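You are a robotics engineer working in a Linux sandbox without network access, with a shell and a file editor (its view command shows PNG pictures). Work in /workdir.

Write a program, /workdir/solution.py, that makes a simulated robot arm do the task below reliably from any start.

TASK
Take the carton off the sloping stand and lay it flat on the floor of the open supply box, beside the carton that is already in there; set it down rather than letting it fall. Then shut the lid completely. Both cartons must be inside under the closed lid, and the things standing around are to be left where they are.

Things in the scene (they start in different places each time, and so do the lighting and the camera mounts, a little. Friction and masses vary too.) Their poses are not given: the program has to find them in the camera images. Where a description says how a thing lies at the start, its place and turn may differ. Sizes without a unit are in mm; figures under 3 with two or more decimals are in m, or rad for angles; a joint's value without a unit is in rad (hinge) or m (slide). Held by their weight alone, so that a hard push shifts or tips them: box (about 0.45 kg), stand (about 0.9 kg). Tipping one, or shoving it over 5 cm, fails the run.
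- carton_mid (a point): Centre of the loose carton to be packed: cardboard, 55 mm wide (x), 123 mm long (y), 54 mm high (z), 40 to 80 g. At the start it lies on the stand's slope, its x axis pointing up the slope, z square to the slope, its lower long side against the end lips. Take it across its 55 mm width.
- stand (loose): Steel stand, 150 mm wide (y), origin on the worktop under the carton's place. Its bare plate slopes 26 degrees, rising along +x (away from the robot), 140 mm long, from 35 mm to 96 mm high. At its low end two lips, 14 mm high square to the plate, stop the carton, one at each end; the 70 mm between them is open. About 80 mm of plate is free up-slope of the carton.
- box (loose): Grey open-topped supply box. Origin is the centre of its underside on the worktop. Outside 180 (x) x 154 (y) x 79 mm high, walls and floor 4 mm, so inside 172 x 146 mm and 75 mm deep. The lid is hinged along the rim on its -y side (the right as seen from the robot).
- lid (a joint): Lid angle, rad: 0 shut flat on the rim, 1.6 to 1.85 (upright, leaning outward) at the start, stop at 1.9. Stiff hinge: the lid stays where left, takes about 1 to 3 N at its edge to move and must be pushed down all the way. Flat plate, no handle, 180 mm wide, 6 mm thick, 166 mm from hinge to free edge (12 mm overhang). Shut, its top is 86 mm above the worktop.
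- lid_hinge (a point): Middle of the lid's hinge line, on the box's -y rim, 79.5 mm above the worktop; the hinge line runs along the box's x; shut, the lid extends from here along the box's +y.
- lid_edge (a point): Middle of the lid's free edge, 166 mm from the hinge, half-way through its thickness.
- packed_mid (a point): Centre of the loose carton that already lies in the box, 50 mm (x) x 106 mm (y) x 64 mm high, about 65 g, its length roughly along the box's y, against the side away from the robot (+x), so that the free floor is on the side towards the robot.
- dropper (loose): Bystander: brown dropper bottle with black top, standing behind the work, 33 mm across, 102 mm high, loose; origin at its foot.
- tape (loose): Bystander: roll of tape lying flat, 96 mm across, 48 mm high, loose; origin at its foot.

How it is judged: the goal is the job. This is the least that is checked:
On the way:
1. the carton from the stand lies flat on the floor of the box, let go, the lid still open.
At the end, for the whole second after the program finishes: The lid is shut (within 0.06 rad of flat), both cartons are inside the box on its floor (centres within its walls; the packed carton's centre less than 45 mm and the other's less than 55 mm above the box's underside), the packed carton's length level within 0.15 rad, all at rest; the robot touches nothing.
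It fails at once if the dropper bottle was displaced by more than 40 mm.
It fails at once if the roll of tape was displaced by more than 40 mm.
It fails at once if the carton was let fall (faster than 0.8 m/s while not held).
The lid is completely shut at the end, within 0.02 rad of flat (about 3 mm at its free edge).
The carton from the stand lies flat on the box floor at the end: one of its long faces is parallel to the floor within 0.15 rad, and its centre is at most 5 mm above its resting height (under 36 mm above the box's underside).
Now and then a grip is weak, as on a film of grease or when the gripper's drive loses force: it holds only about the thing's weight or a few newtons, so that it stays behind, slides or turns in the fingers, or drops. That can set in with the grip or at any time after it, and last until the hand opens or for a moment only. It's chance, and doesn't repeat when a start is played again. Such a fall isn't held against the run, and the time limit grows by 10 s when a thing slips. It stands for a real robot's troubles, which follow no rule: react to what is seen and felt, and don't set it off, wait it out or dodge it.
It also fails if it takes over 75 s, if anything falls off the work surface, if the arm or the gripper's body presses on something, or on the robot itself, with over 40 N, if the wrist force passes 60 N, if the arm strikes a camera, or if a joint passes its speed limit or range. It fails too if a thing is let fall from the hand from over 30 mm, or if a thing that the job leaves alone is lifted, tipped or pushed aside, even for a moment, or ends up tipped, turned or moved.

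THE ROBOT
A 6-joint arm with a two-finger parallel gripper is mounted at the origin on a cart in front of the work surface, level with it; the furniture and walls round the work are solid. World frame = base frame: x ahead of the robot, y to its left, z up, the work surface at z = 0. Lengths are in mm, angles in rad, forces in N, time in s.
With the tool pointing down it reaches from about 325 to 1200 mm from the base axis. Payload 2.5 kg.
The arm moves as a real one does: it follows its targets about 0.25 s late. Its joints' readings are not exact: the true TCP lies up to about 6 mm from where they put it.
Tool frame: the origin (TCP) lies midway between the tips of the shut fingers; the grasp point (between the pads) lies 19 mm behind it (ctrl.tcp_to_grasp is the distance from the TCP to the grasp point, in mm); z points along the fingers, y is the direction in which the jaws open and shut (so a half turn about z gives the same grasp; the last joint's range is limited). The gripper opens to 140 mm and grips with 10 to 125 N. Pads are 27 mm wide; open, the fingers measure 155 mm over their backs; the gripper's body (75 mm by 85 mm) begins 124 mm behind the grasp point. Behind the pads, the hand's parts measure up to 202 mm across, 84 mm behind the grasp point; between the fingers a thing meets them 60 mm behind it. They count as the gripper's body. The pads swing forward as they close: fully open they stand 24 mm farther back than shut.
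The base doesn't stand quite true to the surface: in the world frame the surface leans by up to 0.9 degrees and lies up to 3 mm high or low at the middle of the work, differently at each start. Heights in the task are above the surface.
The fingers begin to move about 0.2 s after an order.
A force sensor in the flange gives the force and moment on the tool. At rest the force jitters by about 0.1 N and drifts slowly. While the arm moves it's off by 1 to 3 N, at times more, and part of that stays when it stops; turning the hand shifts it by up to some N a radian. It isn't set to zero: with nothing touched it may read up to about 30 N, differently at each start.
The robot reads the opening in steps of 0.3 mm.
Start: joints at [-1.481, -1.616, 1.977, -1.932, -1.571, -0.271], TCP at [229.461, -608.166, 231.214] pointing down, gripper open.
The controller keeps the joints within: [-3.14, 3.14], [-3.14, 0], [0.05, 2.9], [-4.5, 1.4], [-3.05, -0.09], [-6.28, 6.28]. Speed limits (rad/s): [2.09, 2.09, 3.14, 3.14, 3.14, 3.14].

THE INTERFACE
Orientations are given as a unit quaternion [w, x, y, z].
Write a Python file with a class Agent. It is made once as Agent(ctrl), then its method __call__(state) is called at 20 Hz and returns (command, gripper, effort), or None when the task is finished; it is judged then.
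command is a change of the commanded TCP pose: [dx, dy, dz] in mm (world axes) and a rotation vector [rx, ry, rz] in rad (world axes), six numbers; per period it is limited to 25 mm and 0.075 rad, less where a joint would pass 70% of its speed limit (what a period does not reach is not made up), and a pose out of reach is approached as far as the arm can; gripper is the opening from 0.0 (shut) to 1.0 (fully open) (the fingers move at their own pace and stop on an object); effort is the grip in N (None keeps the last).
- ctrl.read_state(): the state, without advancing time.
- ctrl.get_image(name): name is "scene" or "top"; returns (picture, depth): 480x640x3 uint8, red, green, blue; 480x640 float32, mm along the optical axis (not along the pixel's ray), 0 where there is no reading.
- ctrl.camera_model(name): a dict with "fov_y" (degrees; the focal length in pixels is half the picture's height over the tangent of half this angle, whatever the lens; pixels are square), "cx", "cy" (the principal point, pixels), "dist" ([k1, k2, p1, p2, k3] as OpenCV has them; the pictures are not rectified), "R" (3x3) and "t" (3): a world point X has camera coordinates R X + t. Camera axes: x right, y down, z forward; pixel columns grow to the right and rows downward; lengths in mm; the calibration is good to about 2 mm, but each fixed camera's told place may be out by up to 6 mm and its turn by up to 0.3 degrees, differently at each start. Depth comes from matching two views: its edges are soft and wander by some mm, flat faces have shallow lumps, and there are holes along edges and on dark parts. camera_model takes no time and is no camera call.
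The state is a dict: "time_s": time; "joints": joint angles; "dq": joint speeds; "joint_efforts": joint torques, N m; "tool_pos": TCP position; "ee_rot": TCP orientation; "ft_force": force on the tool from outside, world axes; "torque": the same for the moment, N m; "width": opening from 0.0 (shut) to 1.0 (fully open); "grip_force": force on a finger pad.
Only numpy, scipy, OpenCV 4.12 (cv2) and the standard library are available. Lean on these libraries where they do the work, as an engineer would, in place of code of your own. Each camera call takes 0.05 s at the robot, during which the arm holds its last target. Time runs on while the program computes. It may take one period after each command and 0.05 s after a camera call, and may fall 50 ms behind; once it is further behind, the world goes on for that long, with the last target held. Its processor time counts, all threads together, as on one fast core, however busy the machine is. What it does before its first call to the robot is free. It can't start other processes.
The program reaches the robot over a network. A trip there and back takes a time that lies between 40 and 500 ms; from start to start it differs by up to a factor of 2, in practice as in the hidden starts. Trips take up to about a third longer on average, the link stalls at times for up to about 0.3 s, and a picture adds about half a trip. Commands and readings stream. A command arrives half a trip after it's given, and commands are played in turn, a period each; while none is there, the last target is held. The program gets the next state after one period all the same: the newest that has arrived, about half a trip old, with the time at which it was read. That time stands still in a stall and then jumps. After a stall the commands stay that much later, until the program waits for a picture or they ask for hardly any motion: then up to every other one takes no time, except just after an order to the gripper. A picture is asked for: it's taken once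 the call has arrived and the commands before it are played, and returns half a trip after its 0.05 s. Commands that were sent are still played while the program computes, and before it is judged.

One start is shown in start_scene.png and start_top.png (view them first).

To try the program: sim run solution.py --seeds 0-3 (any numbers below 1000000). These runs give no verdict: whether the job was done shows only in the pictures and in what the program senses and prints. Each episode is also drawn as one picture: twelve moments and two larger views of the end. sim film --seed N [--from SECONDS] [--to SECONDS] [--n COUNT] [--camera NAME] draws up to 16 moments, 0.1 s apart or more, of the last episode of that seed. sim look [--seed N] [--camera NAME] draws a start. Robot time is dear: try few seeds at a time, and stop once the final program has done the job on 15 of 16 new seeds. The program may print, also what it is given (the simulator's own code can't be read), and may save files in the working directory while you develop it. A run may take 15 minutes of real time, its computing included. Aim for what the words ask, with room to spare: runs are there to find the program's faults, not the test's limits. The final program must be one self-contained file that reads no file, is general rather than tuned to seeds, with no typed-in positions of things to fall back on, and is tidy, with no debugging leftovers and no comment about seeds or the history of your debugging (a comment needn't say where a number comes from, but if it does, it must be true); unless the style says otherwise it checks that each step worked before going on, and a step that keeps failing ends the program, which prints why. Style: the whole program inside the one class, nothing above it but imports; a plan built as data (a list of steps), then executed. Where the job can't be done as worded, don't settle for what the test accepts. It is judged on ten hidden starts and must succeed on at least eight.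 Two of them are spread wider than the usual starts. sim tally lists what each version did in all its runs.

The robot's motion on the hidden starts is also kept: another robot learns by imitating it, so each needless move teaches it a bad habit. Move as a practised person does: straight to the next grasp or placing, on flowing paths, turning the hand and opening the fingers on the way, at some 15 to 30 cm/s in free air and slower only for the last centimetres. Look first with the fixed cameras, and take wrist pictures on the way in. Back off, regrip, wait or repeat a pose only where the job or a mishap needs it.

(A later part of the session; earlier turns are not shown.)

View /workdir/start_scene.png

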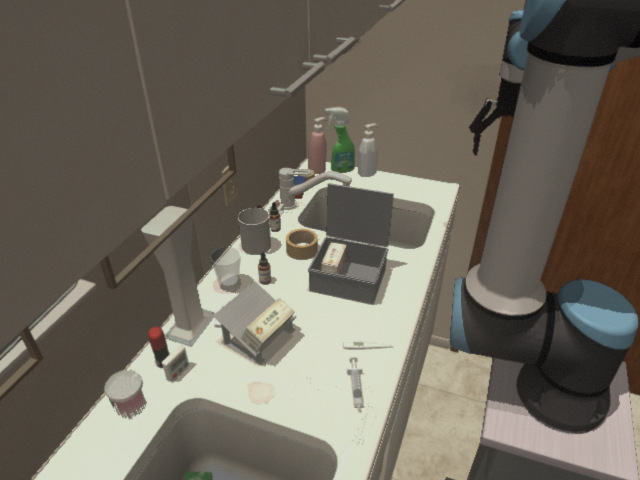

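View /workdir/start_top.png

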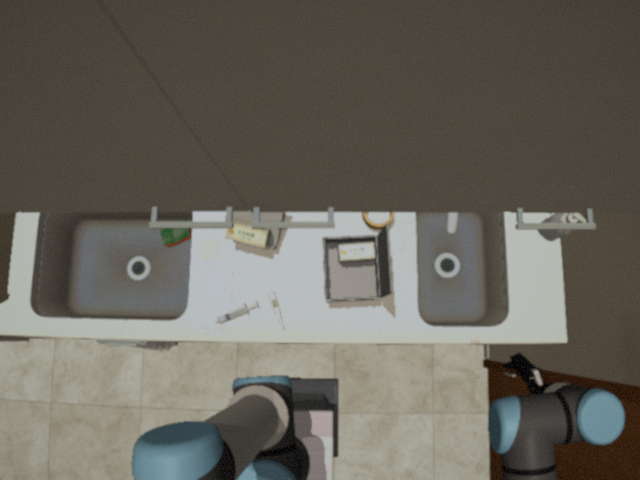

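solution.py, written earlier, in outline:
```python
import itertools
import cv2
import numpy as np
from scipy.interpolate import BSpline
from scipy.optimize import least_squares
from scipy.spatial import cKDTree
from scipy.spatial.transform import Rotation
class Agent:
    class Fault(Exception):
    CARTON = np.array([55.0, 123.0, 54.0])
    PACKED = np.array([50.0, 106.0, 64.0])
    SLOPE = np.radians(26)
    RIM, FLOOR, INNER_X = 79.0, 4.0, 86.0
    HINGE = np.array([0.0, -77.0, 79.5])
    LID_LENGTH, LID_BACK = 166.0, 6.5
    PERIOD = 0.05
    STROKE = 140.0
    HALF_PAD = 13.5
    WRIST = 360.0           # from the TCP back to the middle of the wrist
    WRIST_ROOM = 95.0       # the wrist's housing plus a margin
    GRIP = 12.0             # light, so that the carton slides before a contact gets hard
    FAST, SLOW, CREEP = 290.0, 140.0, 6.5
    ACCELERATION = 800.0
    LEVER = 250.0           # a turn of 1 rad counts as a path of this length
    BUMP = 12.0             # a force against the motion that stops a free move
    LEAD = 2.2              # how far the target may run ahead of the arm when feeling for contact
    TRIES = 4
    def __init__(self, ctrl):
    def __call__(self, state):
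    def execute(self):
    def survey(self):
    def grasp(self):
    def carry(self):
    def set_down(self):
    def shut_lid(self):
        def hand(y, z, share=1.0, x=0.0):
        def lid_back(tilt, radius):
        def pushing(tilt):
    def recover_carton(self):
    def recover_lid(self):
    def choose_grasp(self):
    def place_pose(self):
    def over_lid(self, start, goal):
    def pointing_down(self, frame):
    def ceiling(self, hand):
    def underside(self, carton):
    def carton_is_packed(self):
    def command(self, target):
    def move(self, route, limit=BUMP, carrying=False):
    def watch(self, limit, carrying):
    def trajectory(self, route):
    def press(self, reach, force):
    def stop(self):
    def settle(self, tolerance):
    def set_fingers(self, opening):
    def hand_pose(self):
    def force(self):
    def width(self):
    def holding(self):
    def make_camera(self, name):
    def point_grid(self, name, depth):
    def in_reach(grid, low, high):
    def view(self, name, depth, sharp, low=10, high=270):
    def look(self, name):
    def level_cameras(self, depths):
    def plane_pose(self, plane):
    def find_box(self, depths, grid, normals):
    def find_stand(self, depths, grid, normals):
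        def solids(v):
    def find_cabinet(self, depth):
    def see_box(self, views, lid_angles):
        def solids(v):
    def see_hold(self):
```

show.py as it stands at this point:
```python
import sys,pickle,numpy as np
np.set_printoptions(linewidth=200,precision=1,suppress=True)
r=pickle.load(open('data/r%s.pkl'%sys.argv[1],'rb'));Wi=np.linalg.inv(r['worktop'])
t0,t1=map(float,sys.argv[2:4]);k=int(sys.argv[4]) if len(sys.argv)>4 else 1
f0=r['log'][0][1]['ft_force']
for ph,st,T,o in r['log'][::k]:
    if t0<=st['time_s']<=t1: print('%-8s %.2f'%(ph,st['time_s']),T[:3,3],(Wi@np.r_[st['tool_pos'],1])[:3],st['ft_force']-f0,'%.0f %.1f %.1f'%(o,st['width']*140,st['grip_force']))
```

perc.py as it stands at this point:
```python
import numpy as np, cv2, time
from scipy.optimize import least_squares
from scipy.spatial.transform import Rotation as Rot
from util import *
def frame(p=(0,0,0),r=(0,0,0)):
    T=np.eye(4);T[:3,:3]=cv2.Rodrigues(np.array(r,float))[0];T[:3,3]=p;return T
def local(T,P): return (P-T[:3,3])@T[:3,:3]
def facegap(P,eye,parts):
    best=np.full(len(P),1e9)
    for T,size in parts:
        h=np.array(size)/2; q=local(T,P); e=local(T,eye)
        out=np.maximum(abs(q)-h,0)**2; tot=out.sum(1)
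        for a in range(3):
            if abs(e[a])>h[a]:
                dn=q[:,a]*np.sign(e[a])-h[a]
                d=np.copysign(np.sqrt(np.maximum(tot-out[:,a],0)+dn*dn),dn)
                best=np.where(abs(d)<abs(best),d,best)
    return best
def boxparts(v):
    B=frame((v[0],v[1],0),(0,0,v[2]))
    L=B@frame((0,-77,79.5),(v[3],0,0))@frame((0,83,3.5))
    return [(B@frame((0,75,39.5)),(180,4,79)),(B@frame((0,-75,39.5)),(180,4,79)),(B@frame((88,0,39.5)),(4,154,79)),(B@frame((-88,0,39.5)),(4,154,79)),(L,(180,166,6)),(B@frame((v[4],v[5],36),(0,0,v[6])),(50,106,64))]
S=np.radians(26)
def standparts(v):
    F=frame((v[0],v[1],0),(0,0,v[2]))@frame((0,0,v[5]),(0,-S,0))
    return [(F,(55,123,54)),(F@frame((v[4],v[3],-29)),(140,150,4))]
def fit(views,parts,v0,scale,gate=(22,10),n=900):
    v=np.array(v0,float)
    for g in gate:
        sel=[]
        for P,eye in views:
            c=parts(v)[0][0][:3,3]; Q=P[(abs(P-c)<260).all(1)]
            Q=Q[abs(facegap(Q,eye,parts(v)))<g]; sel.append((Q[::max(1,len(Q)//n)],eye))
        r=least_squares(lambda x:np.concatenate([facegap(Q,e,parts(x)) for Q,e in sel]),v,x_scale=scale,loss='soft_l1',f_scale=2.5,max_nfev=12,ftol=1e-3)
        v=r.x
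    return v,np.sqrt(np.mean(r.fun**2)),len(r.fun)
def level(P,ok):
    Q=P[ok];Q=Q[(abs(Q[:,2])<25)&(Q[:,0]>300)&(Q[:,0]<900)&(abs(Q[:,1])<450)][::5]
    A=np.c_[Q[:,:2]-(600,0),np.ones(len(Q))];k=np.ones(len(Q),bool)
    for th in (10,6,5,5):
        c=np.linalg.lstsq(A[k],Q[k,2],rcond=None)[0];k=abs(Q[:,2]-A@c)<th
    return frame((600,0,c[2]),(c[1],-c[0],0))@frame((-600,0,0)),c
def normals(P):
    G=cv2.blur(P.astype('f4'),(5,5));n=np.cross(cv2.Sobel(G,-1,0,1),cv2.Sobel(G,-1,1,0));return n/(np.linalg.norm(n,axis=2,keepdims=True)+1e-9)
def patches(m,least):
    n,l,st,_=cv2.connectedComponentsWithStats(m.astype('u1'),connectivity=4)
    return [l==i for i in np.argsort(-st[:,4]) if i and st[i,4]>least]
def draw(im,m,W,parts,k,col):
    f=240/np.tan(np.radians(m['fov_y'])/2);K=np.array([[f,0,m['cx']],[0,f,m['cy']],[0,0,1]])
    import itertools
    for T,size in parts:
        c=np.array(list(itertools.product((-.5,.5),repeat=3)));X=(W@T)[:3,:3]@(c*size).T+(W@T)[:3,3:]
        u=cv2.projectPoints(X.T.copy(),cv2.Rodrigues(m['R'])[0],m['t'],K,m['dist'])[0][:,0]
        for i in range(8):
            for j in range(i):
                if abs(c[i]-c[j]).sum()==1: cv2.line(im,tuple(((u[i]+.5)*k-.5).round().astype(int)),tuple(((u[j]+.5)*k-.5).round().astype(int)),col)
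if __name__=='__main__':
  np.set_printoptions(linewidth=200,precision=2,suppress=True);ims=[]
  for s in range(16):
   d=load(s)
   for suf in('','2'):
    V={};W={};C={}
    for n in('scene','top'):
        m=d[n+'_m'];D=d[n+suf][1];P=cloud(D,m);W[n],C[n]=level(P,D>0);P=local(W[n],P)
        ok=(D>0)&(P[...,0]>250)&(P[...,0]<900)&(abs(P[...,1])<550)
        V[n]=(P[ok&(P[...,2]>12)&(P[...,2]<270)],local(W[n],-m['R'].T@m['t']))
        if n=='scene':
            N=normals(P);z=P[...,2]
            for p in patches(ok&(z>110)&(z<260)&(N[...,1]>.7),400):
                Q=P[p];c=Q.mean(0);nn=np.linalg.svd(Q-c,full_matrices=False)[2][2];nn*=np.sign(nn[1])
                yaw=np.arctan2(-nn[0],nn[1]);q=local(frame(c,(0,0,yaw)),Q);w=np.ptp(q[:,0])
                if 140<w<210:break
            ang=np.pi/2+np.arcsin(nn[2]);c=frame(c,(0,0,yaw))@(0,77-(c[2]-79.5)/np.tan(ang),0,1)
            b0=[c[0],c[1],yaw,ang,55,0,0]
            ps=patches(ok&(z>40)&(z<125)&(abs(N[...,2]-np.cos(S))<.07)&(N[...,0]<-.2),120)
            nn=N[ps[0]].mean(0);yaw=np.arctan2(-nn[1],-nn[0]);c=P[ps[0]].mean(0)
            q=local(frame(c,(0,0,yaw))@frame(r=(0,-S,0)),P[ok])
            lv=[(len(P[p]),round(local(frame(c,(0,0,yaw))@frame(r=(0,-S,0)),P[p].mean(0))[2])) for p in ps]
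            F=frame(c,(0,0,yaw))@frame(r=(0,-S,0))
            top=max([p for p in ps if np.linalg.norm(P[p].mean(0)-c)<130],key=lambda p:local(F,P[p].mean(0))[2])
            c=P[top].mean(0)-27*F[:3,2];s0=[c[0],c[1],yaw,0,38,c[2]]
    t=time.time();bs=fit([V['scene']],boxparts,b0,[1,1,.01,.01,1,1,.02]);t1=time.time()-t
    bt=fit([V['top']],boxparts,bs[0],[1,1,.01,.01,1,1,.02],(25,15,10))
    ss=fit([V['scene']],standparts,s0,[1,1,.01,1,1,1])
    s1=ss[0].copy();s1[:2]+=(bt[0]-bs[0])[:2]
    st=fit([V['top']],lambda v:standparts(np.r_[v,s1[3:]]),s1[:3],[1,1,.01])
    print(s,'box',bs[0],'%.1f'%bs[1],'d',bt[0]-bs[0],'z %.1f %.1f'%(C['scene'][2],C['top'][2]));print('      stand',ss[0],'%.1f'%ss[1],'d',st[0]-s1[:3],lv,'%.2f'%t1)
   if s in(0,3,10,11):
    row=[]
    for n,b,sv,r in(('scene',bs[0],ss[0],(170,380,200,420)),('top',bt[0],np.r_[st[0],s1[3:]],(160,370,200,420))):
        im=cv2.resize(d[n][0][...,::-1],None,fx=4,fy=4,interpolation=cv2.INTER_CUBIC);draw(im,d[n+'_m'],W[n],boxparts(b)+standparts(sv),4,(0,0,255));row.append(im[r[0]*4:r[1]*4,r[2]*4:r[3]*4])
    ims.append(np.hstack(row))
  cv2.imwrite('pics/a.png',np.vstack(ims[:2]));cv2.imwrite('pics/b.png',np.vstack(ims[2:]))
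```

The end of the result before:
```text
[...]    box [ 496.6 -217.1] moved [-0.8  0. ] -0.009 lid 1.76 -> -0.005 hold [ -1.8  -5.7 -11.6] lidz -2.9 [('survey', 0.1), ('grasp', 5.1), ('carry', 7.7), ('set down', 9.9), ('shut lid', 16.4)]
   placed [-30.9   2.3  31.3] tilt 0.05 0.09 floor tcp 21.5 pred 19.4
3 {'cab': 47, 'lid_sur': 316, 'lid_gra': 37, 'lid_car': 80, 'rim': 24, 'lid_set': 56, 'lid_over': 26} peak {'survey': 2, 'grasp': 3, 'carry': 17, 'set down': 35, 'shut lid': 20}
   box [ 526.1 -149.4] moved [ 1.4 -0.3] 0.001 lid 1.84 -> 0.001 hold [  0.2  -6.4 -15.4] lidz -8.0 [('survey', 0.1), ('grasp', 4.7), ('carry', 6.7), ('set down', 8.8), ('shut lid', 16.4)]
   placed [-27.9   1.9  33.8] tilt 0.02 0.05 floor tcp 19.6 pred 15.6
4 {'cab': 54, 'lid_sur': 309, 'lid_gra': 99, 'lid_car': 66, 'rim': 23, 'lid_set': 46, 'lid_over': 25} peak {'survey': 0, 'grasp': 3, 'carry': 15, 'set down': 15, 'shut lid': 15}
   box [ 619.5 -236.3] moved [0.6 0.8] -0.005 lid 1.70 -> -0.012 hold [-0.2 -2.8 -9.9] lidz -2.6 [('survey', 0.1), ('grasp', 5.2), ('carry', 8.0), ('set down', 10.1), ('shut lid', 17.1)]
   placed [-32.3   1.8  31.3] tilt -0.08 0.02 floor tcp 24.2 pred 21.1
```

```bash
cd /workdir; cat > ov.py <<'E'
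import sys,pickle,numpy as np,cv2
from solution import Agent
from perc import draw
A=Agent.__new__(Agent);rows=[]
for s in sys.argv[1:]:
    r=pickle.load(open('data/r%s.pkl'%s,'rb'));row=[];last=0
    for n,t,d,k in r['marks']:
        if k==last: continue
        last=k
        if n=='shut lid': continue
        j=max(i for i in range(k) if r['pics'][i][0]=='scene');m,pose=r['cams']['scene']
        told=np.eye(4);told[:3,:3]=m['R'];told[:3,3]=m['t'];W=np.linalg.inv(told)@np.linalg.inv(pose)
        im=cv2.resize(r['pics'][j][1][0][...,::-1],None,fx=5,fy=5,interpolation=cv2.INTER_CUBIC)
        draw(im,m,W,A.box_solids(d['box'])[:4],5,(255,100,0));draw(im,m,W,[(d['carton'],A.CARTON)],5,(0,0,255))
        c=m['R']@(W@d['carton'][:,3])[:3]+m['t'];u=(c[:2]/c[2]*506+(m['cx'],m['cy']))*5
        x=cv2.getRectSubPix(im,(460,460),tuple(u));cv2.putText(x,'%s %s %.1f'%(s,n,t),(5,20),0,.6,(0,255,0),2);row.append(x)
    rows+=row
while len(rows)%4 and len(rows)%3: rows.append(rows[0]*0)
w=3 if len(rows)%3==0 and len(rows)<13 else 4
while len(rows)%w: rows.append(rows[0]*0)
cv2.imwrite('pics/a.png',np.vstack([np.hstack(rows[i:i+w]) for i in range(0,len(rows),w)]))
E
python3 ov.py 0 2 3 4; python3 show.py 3 7.9 8.9; python3 show.py 3 11 16.5 2
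```

View /workdir/pics/a.png

```text
set down 7.93 [ 490.8 -143.3   18.1] [ 490.8 -143.3   23.4] [-0.2 -0.5 -0.8] 0 55.0 12.1
set down 7.97 [ 490.8 -143.3   18.1] [ 490.7 -143.3   22. ] [-0.2 -0.2 -1.8] 0 55.0 12.1
set down 8.03 [ 490.8 -143.3   18.1] [ 490.7 -143.3   20.8] [-0.3 -0.5 -0.4] 0 55.0 12.1
set down 8.08 [ 490.8 -143.3   17.7] [ 490.7 -143.3   19.8] [-0.2 -1.  -0.7] 0 55.0 12.2
set down 8.13 [ 490.9 -143.4   19.6] [ 490.9 -143.4   19.6] [-6.1  2.  20.6] 0 55.0 14.0
set down 8.18 [ 490.9 -143.4   19.6] [ 491.3 -143.7   19.5] [-9.3  4.4 27.6] 66 55.0 14.6
set down 8.23 [ 490.9 -143.4   19.6] [ 491.4 -143.8   19.4] [-7.2  3.3 24.8] 66 55.0 14.4
set down 8.28 [ 490.9 -143.4   19.6] [ 491.5 -143.9   19.4] [-8.9  4.1 27.6] 66 55.0 14.6
set down 8.32 [ 490.9 -143.4   19.6] [ 491.6 -143.9   19.3] [-11.    5.4  31.6] 66 55.0 15.0
set down 8.38 [ 490.9 -143.4   19.6] [ 491.5 -143.9   19.3] [-7.1  3.  22. ] 66 55.0 14.2
set down 8.43 [ 490.9 -143.4   19.6] [ 491.5 -143.9   19.4] [-1.7 -0.7 10.3] 66 55.0 13.2
set down 8.47 [ 490.9 -143.4   19.6] [ 491.5 -143.8   19.4] [ 0.9 -2.3  3. ] 66 55.0 12.6
set down 8.53 [ 490.9 -143.4   19.6] [ 491.3 -143.7   19.4] [-0.  -0.8 -0.9] 66 59.0 0.0
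shut lid 8.58 [ 490.9 -143.4   21. ] [ 491.  -143.5   19.3] [-0.  -0.6 -0.9] 66 66.0 0.0
shut lid 8.85 [ 490.9 -143.4   23.5] [ 490.9 -143.4   19.5] [-0.  -0.7 -0.8] 66 66.0 0.0
shut lid 8.90 [ 490.9 -143.4   28.3] [ 490.9 -143.4   19.5] [-0.1 -0.4 -1. ] 66 66.0 0.0
shut lid 11.04 [ 509.3 -250.6  225.4] [ 502.1 -294.3  225.6] [-0.7 -1.4 -0.4] 0 0.0 0.0
shut lid 11.14 [ 511.8 -235.4  225.1] [ 503.9 -284.5  224.4] [-0.7 -3.9  1.1] 0 0.0 1.2
shut lid 11.24 [ 514.6 -218.4  222.8] [ 506.  -272.9  224.8] [-1.4 -2.5  1.5] 0 0.0 1.1
shut lid 11.35 [ 517.7 -199.7  217.7] [ 508.4 -258.9  225.2] [-0.8 -2.4  1.6] 0 0.0 0.9
shut lid 11.44 [ 520.9 -180.3  209.3] [ 510.7 -245.7  224.9] [-1.1 -2.2  1.2] 0 0.0 0.8
shut lid 11.55 [ 523.9 -162.2  197.8] [ 513.7 -228.5  223.1] [-0.5 -2.7  2.2] 0 -0.0 0.8
shut lid 11.64 [ 526.6 -146.   183.6] [ 516.5 -212.6  219.6] [ 0.2 -2.9  2. ] 0 -0.0 0.8
shut lid 11.74 [ 528.9 -132.2  167.1] [ 519.6 -194.5  213.1] [ 0.1 -0.4  1.3] 0 -0.0 0.8
shut lid 11.84 [ 530.7 -121.3  149. ] [ 522.6 -176.7  203.8] [ 0.1 -0.5  1.1] 0 -0.0 0.7
shut lid 11.94 [ 531.9 -114.   131.2] [ 525.5 -160.   191.7] [ 0.4 -0.1  1.9] 0 -0.0 0.7
shut lid 12.05 [ 532.7 -109.7  115.3] [ 528.2 -144.   175.9] [-0.1 -1.2  1.4] 0 -0.0 0.7
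shut lid 12.14 [ 533.  -107.4  101.6] [ 530.1 -132.8  161. ] [ 0.5 -0.1  2.2] 0 -0.0 0.6
shut lid 12.24 [ 533.2 -106.5   93.9] [ 531.6 -123.2  144.2] [-0.  -0.1  1.9] 0 -0.0 0.6
shut lid 12.35 [ 533.2 -106.5   92.9] [ 532.6 -115.9  126.8] [0.2 0.5 0.9] 0 -0.0 0.5
shut lid 12.45 [ 533.2 -106.5   92.9] [ 533.  -111.6  113. ] [ 1.  -0.  -0.2] 0 -0.0 0.5
shut lid 12.55 [ 533.2 -106.5   92.9] [ 533.2 -109.1  103.5] [ 0.5 -0.7  0.1] 0 -0.0 0.4
shut lid 12.64 [ 533.2 -106.5   92.9] [ 533.2 -107.8   98.4] [ 0.9 -1.9  0.1] 0 -0.0 0.4
shut lid 12.75 [ 533.2 -106.5   92.9] [ 533.2 -107.1   95.5] [ 0.2 -1.9  0.2] 0 -0.0 0.4
shut lid 12.85 [ 533.2 -106.5   92.3] [ 533.2 -106.8   94.2] [-0.1 -1.5  0.4] 0 -0.0 0.4
shut lid 12.95 [ 533.2 -106.5   91.6] [ 533.2 -106.7   93.5] [ 0.3 -1.2  0. ] 0 -0.0 0.4
shut lid 13.04 [ 533.2 -106.5   91. ] [ 533.3 -106.6   93.2] [-0.1 -1.2  0.3] 0 -0.0 0.4
shut lid 13.15 [ 533.2 -106.5   90.4] [ 533.3 -106.6   92.6] [ 0.1 -1.2  0.2] 0 -0.0 0.4
shut lid 13.25 [ 533.2 -106.5   89.9] [ 533.3 -106.6   92.1] [ 0.2 -1.1  0.5] 0 -0.0 0.4
shut lid 13.34 [ 533.2 -106.5   89.4] [ 533.3 -106.5   91.6] [-0.1 -0.7  0.5] 0 -0.0 0.4
shut lid 13.44 [ 533.2 -106.5   88.8] [ 533.3 -106.5   91. ] [ 0.5 -0.3  0.4] 0 -0.0 0.4
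shut lid 13.54 [ 533.2 -106.5   88.2] [ 533.3 -106.5   90.4] [0.2 0.1 0.2] 0 -0.0 0.4
shut lid 13.64 [ 533.2 -106.5   87.7] [ 533.3 -106.5   89.9] [1.  0.3 0.7] 0 -0.0 0.4
shut lid 13.74 [ 533.2 -106.5   87.1] [ 533.3 -106.4   89.3] [ 0.2 -0.1  0.7] 0 -0.0 0.4
shut lid 13.84 [ 533.2 -106.5   86.5] [ 533.3 -106.5   88.7] [0.2 0.  0.7] 0 -0.0 0.4
shut lid 13.94 [ 533.2 -106.5   86. ] [ 533.3 -106.4   88.2] [-0.   0.3  0.7] 0 -0.0 0.4
shut lid 14.05 [ 533.2 -106.5   85.4] [ 533.3 -106.4   87.5] [-0.1  0.3  0.9] 0 -0.0 0.4
shut lid 14.14 [ 533.2 -106.5   84.8] [ 533.3 -106.4   87. ] [-0.2  0.4  0.7] 0 -0.0 0.4
shut lid 14.24 [ 533.2 -106.5   84.3] [ 533.2 -106.4   86.5] [0.1 0.3 0.4] 0 -0.0 0.4
shut lid 14.34 [ 533.2 -106.5   83.7] [ 533.3 -106.4   85.9] [0.3 0.5 0.4] 0 -0.0 0.4
shut lid 14.45 [ 533.2 -106.5   83.1] [ 533.3 -106.4   85.3] [-0.1  0.1  0.3] 0 -0.0 0.4
shut lid 14.55 [ 533.2 -106.5   82.5] [ 533.2 -106.4   84.7] [-0.4  0.1  0.5] 0 -0.0 0.4
shut lid 14.65 [ 533.2 -106.5   81.9] [ 533.2 -106.4   84.1] [-0.5 -0.1  0.3] 0 -0.0 0.4
shut lid 14.74 [ 533.2 -106.5   81.4] [ 533.2 -106.4   83.6] [-0.8  0.7  0.5] 0 -0.0 0.4
shut lid 14.84 [ 533.2 -106.5   80.8] [ 533.2 -106.4   83. ] [-0.7 -0.1  0.2] 0 -0.0 0.4
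shut lid 14.94 [ 533.2 -106.5   80.2] [ 533.2 -106.4   82.4] [-0.4  0.3  0.4] 0 -0.0 0.4
shut lid 15.04 [ 533.2 -106.5   79.6] [ 533.2 -106.4   81.8] [-0.7 -0.3  0.5] 0 -0.0 0.4
shut lid 15.15 [ 533.2 -106.5   79. ] [ 533.2 -106.4   81.2] [0.1 0.1 0.9] 0 -0.0 0.4
shut lid 15.25 [ 533.2 -106.5   78.5] [ 533.2 -106.4   80.6] [-0.2  0.2  1.1] 0 -0.0 0.4
shut lid 15.35 [ 533.2 -106.5   77.9] [ 533.3 -106.4   80.1] [-0.   0.1  0.7] 0 -0.0 0.4
shut lid 15.44 [ 533.4 -106.5   79.7] [ 533.4 -106.5   79.7] [-4.1  1.9  9.1] 0 0.0 4.8
shut lid 15.55 [ 533.4 -106.5   83.7] [ 533.7 -106.7   79.5] [-5.1  2.7 15. ] 0 0.0 7.8
shut lid 15.64 [ 533.4 -106.5   95.6] [ 533.9 -106.8   79.5] [-5.   3.  15.7] 0 0.0 7.9
shut lid 15.74 [ 533.4 -106.5  114.7] [ 533.7 -106.7   80.1] [ 1.1 -0.8 -0.5] 0 -0.0 0.1
shut lid 15.85 [ 533.4 -106.5  130.7] [ 533.2 -106.4   83.8] [-0.5 -0.6 -2.2] 0 -0.0 0.0
shut lid 15.94 [ 533.4 -106.5  138.7] [ 533.2 -106.5   91.9] [ 0.1 -0.9 -1.6] 0 0.0 0.0
shut lid 16.04 [ 533.4 -106.5  139.7] [ 533.6 -106.6  104.9] [-1.1 -1.5 -1.1] 0 -0.0 0.0
shut lid 16.15 [ 533.4 -106.5  139.7] [ 533.9 -106.8  119.3] [-0.2 -0.5 -0.2] 0 -0.0 0.0
shut lid 16.25 [ 533.4 -106.5  139.7] [ 533.9 -106.8  129. ] [-0.1 -0.7  0.9] 0 -0.0 0.0
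```

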